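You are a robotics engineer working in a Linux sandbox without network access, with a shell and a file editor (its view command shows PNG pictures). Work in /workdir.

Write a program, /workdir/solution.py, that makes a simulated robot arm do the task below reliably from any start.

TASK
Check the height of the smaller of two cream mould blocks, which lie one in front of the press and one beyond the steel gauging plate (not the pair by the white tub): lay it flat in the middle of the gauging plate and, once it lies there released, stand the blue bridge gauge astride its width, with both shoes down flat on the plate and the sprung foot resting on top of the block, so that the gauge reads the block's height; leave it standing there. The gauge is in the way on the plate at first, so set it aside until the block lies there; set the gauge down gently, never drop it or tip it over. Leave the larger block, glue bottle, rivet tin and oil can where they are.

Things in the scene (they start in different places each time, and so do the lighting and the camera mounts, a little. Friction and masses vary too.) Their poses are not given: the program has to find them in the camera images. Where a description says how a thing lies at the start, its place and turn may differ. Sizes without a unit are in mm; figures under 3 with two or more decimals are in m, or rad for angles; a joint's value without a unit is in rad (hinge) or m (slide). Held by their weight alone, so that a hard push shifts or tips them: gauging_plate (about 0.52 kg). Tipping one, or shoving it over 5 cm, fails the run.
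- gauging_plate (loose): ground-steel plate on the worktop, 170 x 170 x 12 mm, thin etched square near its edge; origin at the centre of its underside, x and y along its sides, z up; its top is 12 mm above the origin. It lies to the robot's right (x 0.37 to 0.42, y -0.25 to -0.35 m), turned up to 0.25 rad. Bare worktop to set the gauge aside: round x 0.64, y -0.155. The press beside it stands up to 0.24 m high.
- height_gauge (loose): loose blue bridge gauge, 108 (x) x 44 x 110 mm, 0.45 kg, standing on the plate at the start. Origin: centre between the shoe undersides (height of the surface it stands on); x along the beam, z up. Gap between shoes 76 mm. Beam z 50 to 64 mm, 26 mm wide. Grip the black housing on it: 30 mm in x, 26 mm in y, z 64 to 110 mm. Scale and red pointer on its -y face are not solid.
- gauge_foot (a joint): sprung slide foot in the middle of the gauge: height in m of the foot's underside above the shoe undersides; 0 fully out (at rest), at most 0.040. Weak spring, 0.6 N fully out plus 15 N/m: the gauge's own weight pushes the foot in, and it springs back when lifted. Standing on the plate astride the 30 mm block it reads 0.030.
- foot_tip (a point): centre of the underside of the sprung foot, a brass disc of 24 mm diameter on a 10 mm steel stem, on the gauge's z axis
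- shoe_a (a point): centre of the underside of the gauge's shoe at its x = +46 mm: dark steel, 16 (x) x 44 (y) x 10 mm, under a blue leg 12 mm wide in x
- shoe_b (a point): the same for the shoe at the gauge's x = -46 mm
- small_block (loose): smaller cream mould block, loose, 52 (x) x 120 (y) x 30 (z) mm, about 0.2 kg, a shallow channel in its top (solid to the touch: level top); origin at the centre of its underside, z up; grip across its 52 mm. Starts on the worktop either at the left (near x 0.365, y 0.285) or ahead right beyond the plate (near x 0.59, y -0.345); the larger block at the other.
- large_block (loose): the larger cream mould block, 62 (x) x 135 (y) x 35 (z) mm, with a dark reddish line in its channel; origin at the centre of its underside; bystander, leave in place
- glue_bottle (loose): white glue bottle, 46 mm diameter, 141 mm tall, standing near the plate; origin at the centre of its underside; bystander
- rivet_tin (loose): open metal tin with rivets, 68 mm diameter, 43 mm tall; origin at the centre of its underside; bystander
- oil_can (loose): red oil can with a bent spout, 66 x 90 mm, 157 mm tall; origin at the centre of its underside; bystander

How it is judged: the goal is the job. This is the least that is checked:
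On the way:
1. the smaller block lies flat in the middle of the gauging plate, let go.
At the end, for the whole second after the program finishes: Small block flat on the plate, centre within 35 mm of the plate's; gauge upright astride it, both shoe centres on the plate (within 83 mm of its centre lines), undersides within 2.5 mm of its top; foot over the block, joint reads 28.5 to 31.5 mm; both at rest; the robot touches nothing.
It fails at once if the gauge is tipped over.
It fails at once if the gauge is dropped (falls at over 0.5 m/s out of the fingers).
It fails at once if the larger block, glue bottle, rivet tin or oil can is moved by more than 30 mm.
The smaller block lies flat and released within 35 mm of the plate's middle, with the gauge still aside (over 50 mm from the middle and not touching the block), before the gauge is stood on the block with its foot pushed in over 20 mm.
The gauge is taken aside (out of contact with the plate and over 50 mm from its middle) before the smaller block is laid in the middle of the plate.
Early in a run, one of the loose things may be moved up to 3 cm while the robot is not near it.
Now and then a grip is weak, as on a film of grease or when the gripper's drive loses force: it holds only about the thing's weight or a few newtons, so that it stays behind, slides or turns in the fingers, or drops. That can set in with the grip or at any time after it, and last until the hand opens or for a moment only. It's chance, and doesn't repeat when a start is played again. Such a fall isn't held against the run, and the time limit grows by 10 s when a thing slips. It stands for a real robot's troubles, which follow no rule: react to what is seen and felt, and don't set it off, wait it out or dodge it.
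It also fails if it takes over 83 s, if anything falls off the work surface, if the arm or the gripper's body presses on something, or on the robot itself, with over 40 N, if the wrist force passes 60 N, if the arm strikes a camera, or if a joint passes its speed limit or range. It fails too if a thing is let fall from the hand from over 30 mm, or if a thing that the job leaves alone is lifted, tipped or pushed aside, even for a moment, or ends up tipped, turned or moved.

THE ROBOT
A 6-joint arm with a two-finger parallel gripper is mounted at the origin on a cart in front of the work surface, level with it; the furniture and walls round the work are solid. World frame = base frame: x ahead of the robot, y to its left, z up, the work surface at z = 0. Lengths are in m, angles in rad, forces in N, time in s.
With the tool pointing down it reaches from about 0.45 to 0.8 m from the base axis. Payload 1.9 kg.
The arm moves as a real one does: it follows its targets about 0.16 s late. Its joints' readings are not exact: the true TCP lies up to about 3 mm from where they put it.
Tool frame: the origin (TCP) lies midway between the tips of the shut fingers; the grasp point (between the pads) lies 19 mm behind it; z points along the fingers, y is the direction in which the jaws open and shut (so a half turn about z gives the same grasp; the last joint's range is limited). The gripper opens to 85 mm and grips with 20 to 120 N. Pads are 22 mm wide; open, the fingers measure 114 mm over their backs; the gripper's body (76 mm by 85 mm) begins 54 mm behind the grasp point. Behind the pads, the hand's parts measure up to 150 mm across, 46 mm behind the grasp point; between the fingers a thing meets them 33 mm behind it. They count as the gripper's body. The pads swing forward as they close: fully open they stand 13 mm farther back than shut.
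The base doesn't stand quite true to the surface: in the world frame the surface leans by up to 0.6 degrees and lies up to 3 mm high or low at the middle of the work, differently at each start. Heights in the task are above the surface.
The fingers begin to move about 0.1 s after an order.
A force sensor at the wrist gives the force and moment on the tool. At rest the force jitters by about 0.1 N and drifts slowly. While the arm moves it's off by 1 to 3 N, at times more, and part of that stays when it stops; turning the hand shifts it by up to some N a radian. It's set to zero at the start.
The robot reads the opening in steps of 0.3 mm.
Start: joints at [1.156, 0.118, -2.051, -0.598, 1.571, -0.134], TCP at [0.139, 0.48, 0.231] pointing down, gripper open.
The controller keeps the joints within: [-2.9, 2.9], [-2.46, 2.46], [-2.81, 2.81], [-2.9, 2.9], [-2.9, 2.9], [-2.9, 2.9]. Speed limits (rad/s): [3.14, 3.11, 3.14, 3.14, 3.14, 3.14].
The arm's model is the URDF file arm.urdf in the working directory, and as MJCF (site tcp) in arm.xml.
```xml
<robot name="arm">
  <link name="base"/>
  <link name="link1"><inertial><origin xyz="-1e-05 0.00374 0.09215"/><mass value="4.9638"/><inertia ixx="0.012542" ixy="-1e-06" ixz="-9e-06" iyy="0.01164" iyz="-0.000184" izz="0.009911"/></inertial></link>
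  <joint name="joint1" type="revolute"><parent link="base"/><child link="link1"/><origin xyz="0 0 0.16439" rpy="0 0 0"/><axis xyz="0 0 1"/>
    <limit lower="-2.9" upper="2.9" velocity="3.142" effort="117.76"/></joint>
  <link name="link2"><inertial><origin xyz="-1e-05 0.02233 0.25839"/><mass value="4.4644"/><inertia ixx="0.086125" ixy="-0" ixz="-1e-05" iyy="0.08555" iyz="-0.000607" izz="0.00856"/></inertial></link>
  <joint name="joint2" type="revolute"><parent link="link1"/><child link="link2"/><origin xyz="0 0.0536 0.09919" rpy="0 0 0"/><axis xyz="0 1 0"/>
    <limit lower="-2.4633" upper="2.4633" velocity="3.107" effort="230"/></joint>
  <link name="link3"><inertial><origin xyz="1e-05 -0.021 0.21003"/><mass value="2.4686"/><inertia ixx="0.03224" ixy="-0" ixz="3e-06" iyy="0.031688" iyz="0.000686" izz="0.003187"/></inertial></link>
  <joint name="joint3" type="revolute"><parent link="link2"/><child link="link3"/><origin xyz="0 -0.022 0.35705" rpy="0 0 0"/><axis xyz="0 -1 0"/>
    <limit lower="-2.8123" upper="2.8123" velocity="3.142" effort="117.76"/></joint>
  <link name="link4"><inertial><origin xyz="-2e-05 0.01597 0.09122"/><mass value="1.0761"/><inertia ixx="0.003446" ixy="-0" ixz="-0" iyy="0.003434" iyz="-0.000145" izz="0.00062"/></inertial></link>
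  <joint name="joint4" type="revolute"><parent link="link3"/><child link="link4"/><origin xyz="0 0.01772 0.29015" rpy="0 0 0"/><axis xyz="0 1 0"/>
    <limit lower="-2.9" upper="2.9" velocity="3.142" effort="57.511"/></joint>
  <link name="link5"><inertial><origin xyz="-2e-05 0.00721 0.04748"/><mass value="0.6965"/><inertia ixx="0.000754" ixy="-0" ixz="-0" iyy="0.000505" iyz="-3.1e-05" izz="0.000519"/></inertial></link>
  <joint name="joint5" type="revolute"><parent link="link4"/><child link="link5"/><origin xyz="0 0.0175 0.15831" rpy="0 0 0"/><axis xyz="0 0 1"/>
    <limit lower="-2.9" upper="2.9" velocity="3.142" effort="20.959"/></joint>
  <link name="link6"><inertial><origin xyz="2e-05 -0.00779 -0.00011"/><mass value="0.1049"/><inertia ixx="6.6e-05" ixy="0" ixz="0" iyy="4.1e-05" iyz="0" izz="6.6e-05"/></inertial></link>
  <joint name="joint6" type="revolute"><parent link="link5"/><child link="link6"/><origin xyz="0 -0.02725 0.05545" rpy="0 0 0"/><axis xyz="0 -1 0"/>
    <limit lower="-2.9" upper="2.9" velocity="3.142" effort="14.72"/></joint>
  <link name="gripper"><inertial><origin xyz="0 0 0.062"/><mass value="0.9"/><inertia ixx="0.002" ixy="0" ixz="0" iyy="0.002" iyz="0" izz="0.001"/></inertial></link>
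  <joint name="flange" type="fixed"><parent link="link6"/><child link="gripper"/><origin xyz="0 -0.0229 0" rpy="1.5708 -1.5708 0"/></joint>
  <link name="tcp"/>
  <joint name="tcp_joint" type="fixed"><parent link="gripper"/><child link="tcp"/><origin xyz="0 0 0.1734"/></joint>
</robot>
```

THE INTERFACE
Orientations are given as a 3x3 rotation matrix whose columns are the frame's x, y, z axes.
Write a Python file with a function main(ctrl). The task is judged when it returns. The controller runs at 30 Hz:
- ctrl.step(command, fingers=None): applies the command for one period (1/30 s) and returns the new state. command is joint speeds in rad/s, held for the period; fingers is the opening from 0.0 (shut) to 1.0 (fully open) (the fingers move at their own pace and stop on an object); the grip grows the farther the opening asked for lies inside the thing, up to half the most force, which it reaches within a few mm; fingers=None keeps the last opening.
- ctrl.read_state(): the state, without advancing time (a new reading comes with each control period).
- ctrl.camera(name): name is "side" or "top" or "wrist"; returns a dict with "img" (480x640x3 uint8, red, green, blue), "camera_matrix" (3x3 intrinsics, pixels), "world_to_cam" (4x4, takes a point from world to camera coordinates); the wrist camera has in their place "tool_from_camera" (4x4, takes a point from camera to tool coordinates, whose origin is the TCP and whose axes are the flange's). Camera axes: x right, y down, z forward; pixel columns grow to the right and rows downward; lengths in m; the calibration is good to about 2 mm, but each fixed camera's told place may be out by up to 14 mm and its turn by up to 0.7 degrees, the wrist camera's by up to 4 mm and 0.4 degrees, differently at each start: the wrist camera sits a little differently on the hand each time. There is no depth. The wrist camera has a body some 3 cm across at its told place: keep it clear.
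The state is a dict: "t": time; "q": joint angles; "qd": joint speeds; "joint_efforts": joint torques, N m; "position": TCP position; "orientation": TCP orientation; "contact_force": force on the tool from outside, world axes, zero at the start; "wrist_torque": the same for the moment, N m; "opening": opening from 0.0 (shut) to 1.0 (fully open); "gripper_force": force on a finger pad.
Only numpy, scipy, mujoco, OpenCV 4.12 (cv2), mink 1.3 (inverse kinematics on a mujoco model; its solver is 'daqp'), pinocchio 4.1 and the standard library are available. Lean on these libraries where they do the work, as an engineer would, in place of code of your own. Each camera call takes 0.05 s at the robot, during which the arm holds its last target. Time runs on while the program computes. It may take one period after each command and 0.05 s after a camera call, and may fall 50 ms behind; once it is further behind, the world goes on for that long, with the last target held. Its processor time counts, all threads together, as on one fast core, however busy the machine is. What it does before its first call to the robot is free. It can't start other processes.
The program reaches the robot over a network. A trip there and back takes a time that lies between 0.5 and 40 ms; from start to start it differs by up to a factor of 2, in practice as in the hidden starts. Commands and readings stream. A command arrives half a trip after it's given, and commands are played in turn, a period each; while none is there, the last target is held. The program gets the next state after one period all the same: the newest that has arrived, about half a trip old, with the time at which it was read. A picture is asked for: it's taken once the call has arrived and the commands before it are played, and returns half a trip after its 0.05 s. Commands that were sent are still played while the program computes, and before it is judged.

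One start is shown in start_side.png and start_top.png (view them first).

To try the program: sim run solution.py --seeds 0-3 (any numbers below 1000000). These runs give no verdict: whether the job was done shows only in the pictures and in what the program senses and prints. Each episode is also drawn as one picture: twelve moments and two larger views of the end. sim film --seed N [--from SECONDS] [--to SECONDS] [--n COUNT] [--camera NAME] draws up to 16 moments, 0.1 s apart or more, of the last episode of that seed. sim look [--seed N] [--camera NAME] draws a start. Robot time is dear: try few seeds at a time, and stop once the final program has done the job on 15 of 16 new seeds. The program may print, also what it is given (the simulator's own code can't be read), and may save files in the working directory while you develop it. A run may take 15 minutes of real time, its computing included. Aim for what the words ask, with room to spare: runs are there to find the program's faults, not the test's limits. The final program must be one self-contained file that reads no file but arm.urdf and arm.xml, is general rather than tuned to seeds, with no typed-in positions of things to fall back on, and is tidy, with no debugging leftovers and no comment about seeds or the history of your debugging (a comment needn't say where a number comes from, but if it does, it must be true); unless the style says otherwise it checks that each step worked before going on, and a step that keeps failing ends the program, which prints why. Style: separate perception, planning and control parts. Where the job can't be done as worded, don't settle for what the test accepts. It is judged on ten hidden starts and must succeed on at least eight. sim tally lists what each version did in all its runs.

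View /workdir/start_side.png

View /workdir/start_top.png

```bash
cd /workdir; ls -la; cat arm.xml; sim --help; sim run --help; sim look --help; sim film --help; nproc
```

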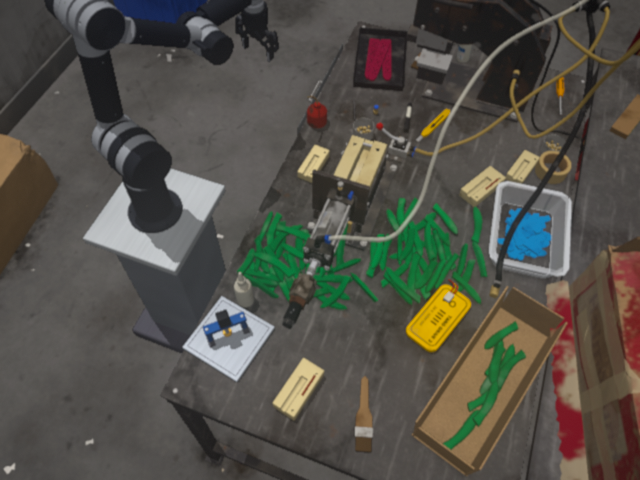

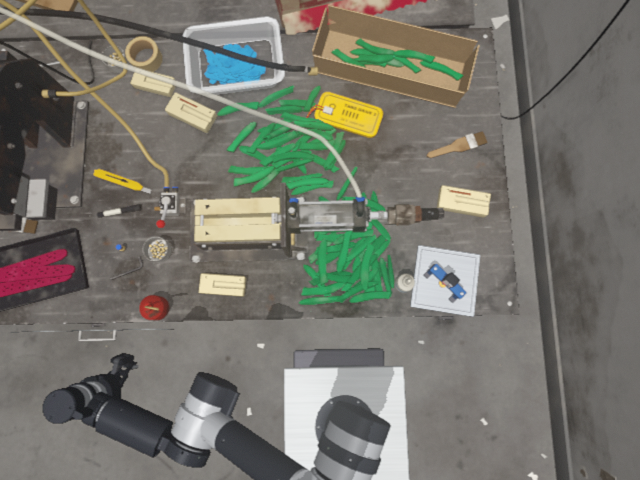

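```text
total 832
drwxr-xr-x  3 agent agent   4096 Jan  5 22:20 .
drwxr-xr-x 23 root  root    4096 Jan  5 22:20 ..
-rw-r--r--  1 agent agent   3038 Jan  1  1970 arm.urdf
-rw-r--r--  1 agent agent   2075 Jan  1  1970 arm.xml
drwxr-xr-x  2 agent agent   4096 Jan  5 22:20 pics
-rw-r--r--  1 agent agent 393371 Jan  1  1970 start_side.png
-rw-r--r--  1 agent agent 431931 Jan  1  1970 start_top.png
<mujoco model="arm">
  <compiler angle="radian" eulerseq="XYZ"/>
  <worldbody>
    <body name="link1" pos="0 0 0.16439" euler="0 0 0">
      <joint name="joint1" axis="0 0 1" range="-2.9 2.9" armature="2.7"/>
      <inertial pos="-1e-05 0.00374 0.09215" mass="4.9638" fullinertia="0.012542 0.01164 0.009911 -1e-06 -9e-06 -0.000184"/>
      <body name="link2" pos="0 0.0536 0.09919" euler="0 0 0">
        <joint name="joint2" axis="0 1 0" range="-2.4633 2.4633" armature="7.08"/>
        <inertial pos="-1e-05 0.02233 0.25839" mass="4.4644" fullinertia="0.086125 0.08555 0.00856 -0 -1e-05 -0.000607"/>
        <body name="link3" pos="0 -0.022 0.35705" euler="0 0 0">
          <joint name="joint3" axis="0 -1 0" range="-2.8123 2.8123" armature="2.45"/>
          <inertial pos="1e-05 -0.021 0.21003" mass="2.4686" fullinertia="0.03224 0.031688 0.003187 -0 3e-06 0.000686"/>
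          <body name="link4" pos="0 0.01772 0.29015" euler="0 0 0">
            <joint name="joint4" axis="0 1 0" range="-2.9 2.9" armature="0.511"/>
            <inertial pos="-2e-05 0.01597 0.09122" mass="1.0761" fullinertia="0.003446 0.003434 0.00062 -0 -0 -0.000145"/>
            <body name="link5" pos="0 0.0175 0.15831" euler="0 0 0">
              <joint name="joint5" axis="0 0 1" range="-2.9 2.9" armature="0.273"/>
              <inertial pos="-2e-05 0.00721 0.04748" mass="0.6965" fullinertia="0.000754 0.000505 0.000519 -0 -0 -3.1e-05"/>
              <body name="link6" pos="0 -0.02725 0.05545" euler="0 0 0">
                <joint name="joint6" axis="0 -1 0" range="-2.9 2.9" armature="0.228"/>
                <inertial pos="2e-05 -0.00779 -0.00011" mass="0.1049" fullinertia="6.6e-05 4.1e-05 6.6e-05 0 0 0"/>
                <body name="gripper" pos="0 -0.0229 0" euler="1.5708 -1.5708 0">
                  <inertial pos="0 0 0.062" mass="0.9" diaginertia="0.002 0.002 0.001"/>
                  <site name="tcp" pos="0 0 0.1734"/>
                </body>
              </body>
            </body>
          </body>
        </body>
      </body>
    </body>
  </worldbody>
</mujoco>usage: sim [-h] {run,look,film,tally} ...

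positional arguments:
  {run,look,film,tally}

options:
  -h, --help            show this help message and exit
usage: sim run [-h] [--seeds SEEDS] [--film] program

positional arguments:
  program

options:
  -h, --help     show this help message and exit
  --seeds SEEDS
  --film
usage: sim look [-h] [--seed SEED] [--camera CAMERA]

options:
  -h, --help       show this help message and exit
  --seed SEED
  --camera CAMERA
usage: sim film [-h] [--seed SEED] [--from START] [--to STOP] [--n N]
                [--camera CAMERA]

options:
  -h, --help       show this help message and exit
  --seed SEED
  --from START
  --to STOP
  --n N
  --camera CAMERA
4
```

```bash
cd /workdir; for s in 0 1 2 3 4 5; do sim look --seed $s --camera top; done; sim look --seed 0 --camera wrist; sim look --seed 1; ls pics; sim tally
```

```text
picture: /workdir/pics/look_1.png
picture: /workdir/pics/look_2.png
picture: /workdir/pics/look_3.png
picture: /workdir/pics/look_4.png
picture: /workdir/pics/look_5.png
picture: /workdir/pics/look_6.png
picture: /workdir/pics/look_7.png
picture: /workdir/pics/look_8.png
look_1.png
look_2.png
look_3.png
look_4.png
look_5.png
look_6.png
look_7.png
look_8.png
no runs yet
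```

```bash
cd /workdir; python -c "
import cv2,numpy as np
ims=[cv2.imread(f'pics/look_{i}.png') for i in range(1,9)]
print([i.shape for i in ims])
c=[cv2.resize(i[int(i.shape[0]*.2):int(i.shape[0]*.75),int(i.shape[1]*.15):int(i.shape[1]*.87)],(920,528),interpolation=cv2.INTER_CUBIC) for i in ims[:6]]
cv2.imwrite('m.png',np.vstack([np.hstack(c[i:i+2]) for i in (0,2,4)]))"
```

View /workdir/m.png

View /workdir/pics/look_7.png

```text
[(480, 640, 3), (480, 640, 3), (480, 640, 3), (480, 640, 3), (480, 640, 3), (480, 640, 3), (480, 640, 3), (480, 640, 3)]
```

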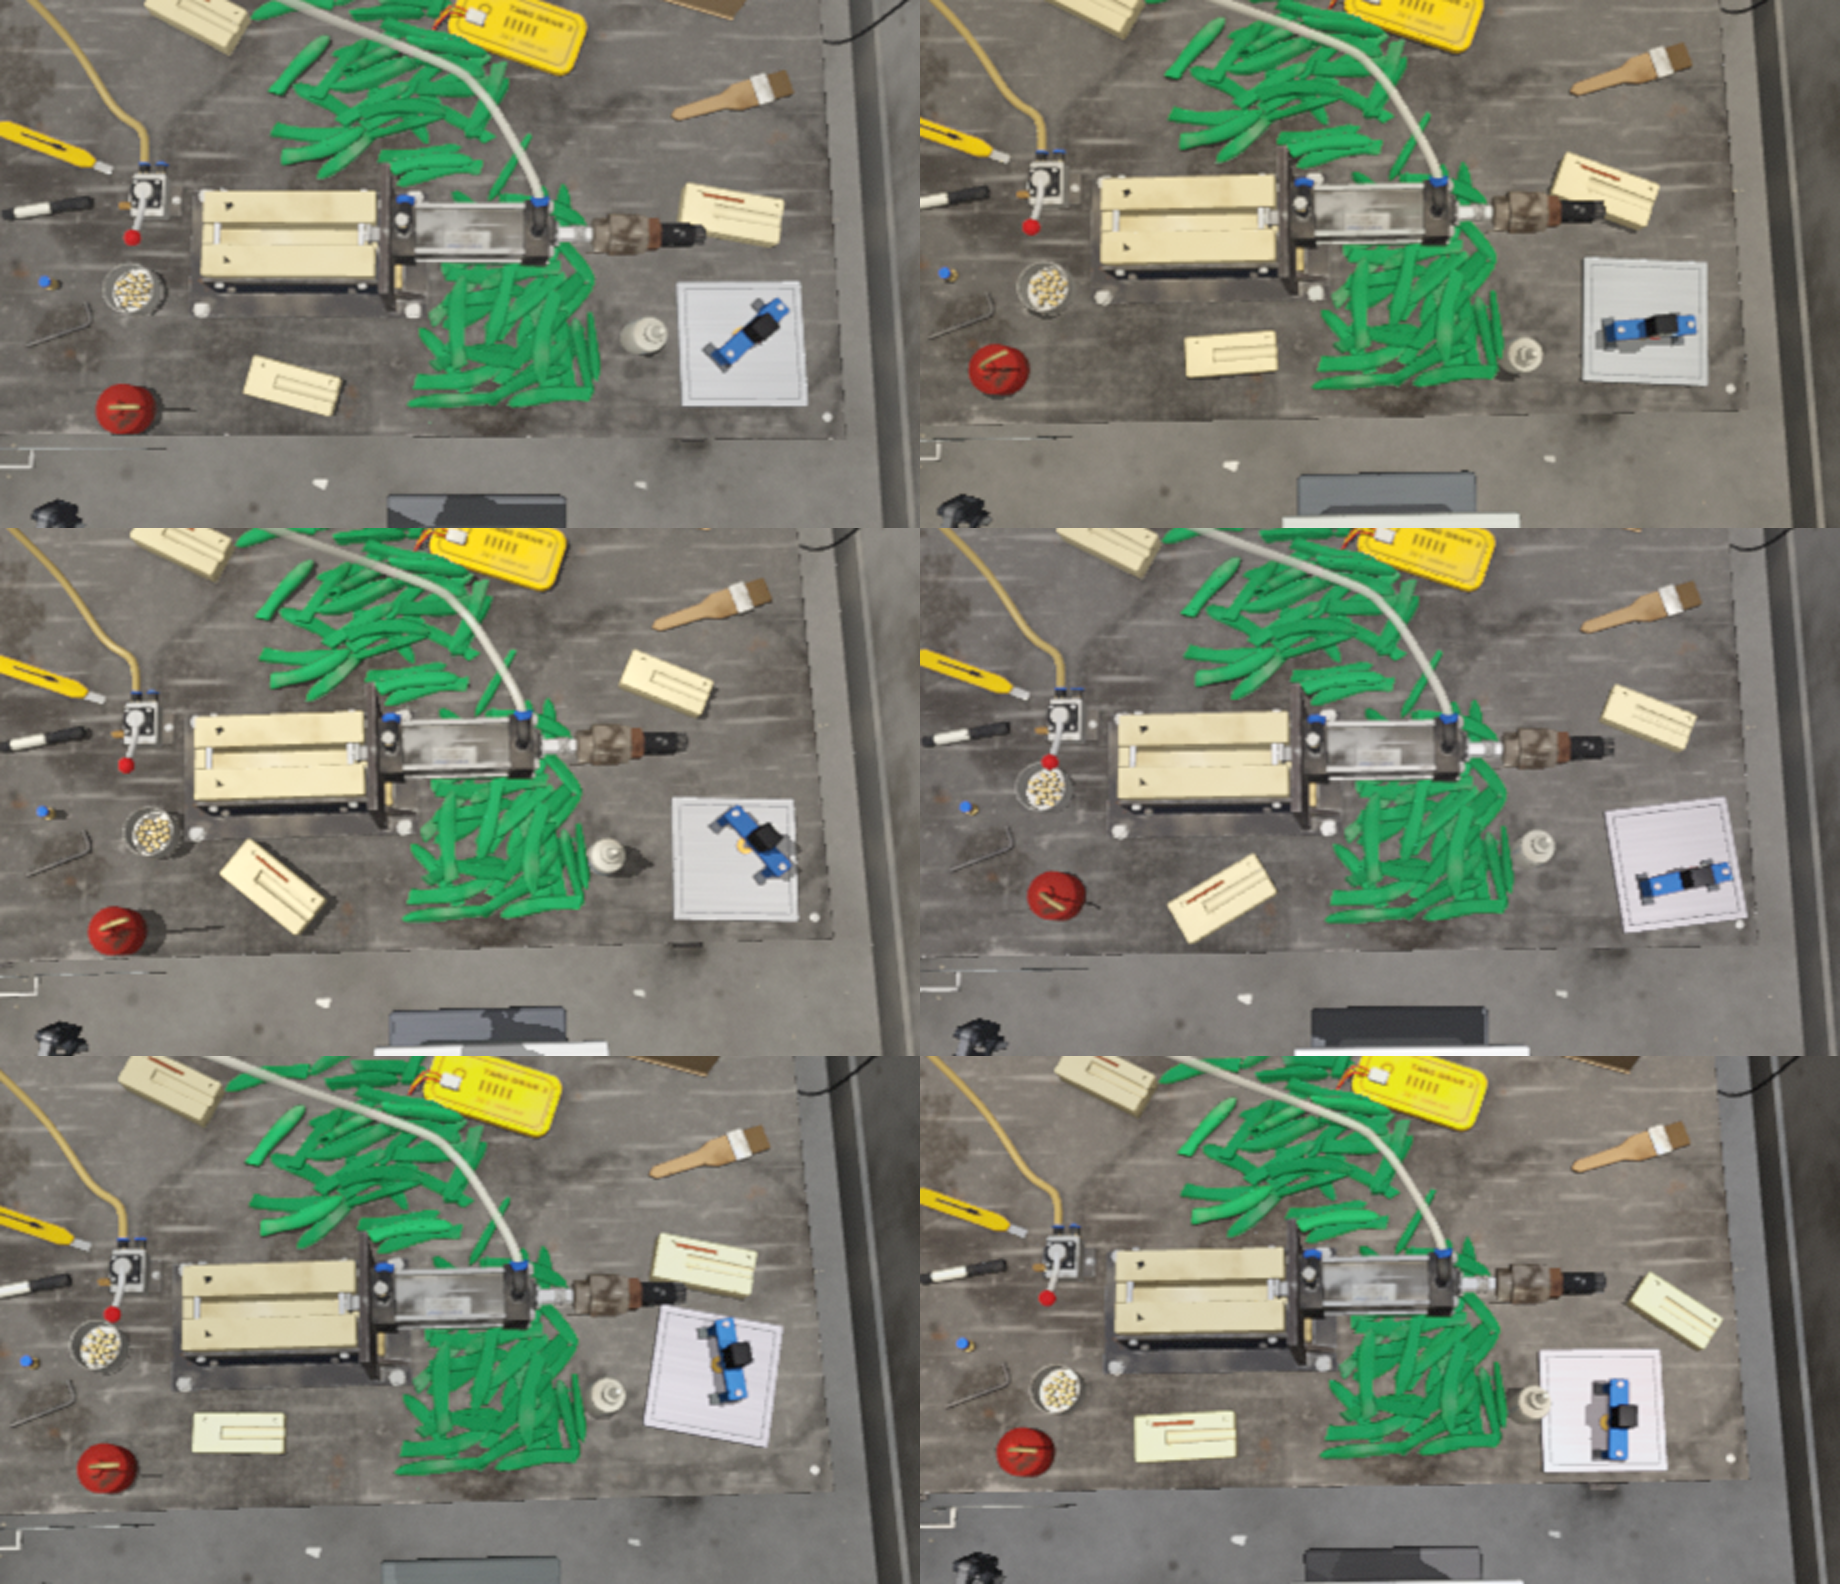

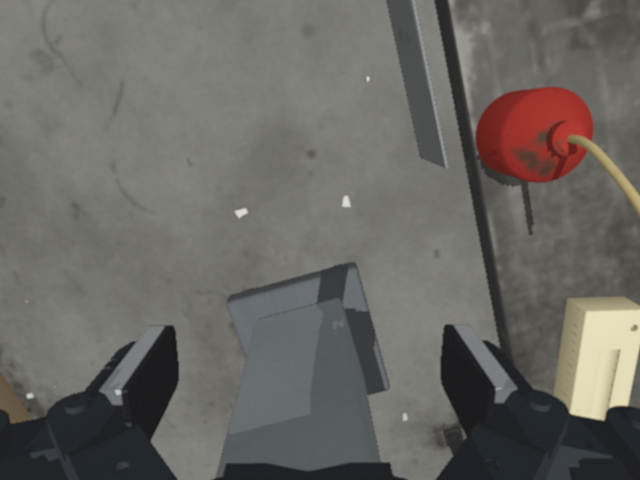

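```bash
cd /workdir; mkdir -p data; cat > probe0.py <<'E'
import numpy as np, pickle
def main(ctrl):
    np.set_printoptions(precision=4,suppress=True)
    s=ctrl.read_state(); print(s)
    d={n:ctrl.camera(n) for n in ("side","top","wrist")}
    for n in d: print(n,{k:v for k,v in d[n].items() if k!='img'})
    pickle.dump((s,d),open('data/p0.pkl','wb'))
E
sim run probe0.py --seeds 0; ls data pics; sim tally
```

```text
seed 0: ran (1.46 s)
  peaks (forces smoothed over 0.04 s; joint_speed as a share of its limit): {'wrist_N': 0.01, 'joint_speed': 0.0}
  printed:
    {'t': 0.0, 'q': array([ 1.156 ,  0.1182, -2.0514, -0.5976,  1.5708, -0.134 ]), 'qd': array([ 0.0005, -0.0003, -0.0011, -0.0003, -0.0008,  0.0002]), 'joint_efforts': array([  0.0222, -25.2078,  18.3219,  -4.4432,  -0.0151,   0.022 ]), 'position': array([0.1384, 0.4802, 0.2308]), 'orientation': array([[ 0.2771,  0.9608, -0.0005],
           [ 0.9608, -0.2771, -0.0011],
           [-0.0012, -0.0002, -1.    ]]), 'contact_force': array([0., 0., 0.]), 'wrist_torque': array([-0.0001, -0.0007,  0.0004]), 'gripper_force': 0.0, 'opening': 1.001463700234192}
    side {'camera_matrix': array([[581.1709,   0.    , 311.673 ],
           [  0.    , 581.1709, 231.8595],
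           [  0.    ,   0.    ,   1.    ]]), 'world_to_cam': array([[ 0.9415,  0.3366, -0.0154, -0.4472],
           [ 0.2766, -0.7981, -0.5353, -0.0674],
           [-0.1925,  0.4998, -0.8445,  1.7106],
           [ 0.    ,  0.    ,  0.    ,  1.    ]])}
    top {'camera_matrix': array([[487.2299,   0.    , 317.9213],
           [  0.    , 487.2299, 236.3076],
           [  0.    ,   0.    ,   1.    ]]), 'world_to_cam': array([[-0.0031, -1.    , -0.004 ,  0.0686],
           [-0.9872,  0.0037, -0.1597,  0.4946],
           [ 0.1598,  0.0034, -0.9872,  1.2828],
           [ 0.    ,  0.    ,  0.    ,  1.    ]])}
    wrist {'camera_matrix': array([[442.5143,   0.    , 313.7486],
           [  0.    , 442.5143, 243.6733],
           [  0.    ,   0.    ,   1.    ]]), 'tool_from_camera': array([[ 0.0005, -0.9602, -0.2792,  0.0698],
           [ 1.    ,  0.0005, -0.    ,  0.0031],
           [ 0.0002, -0.2792,  0.9602, -0.1429],
           [ 0.    ,  0.    ,  0.    ,  1.    ]])}
1 run
data:
p0.pkl

pics:
look_1.png
look_2.png
look_3.png
look_4.png
look_5.png
look_6.png
look_7.png
look_8.png
version 1, probe0.py: 1 runs, on seeds 0; peak wrist force 0 N, highest fall 0 mm, largest shift of a thing to be left alone 0 mm
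The program as it stands hasn't run.
```

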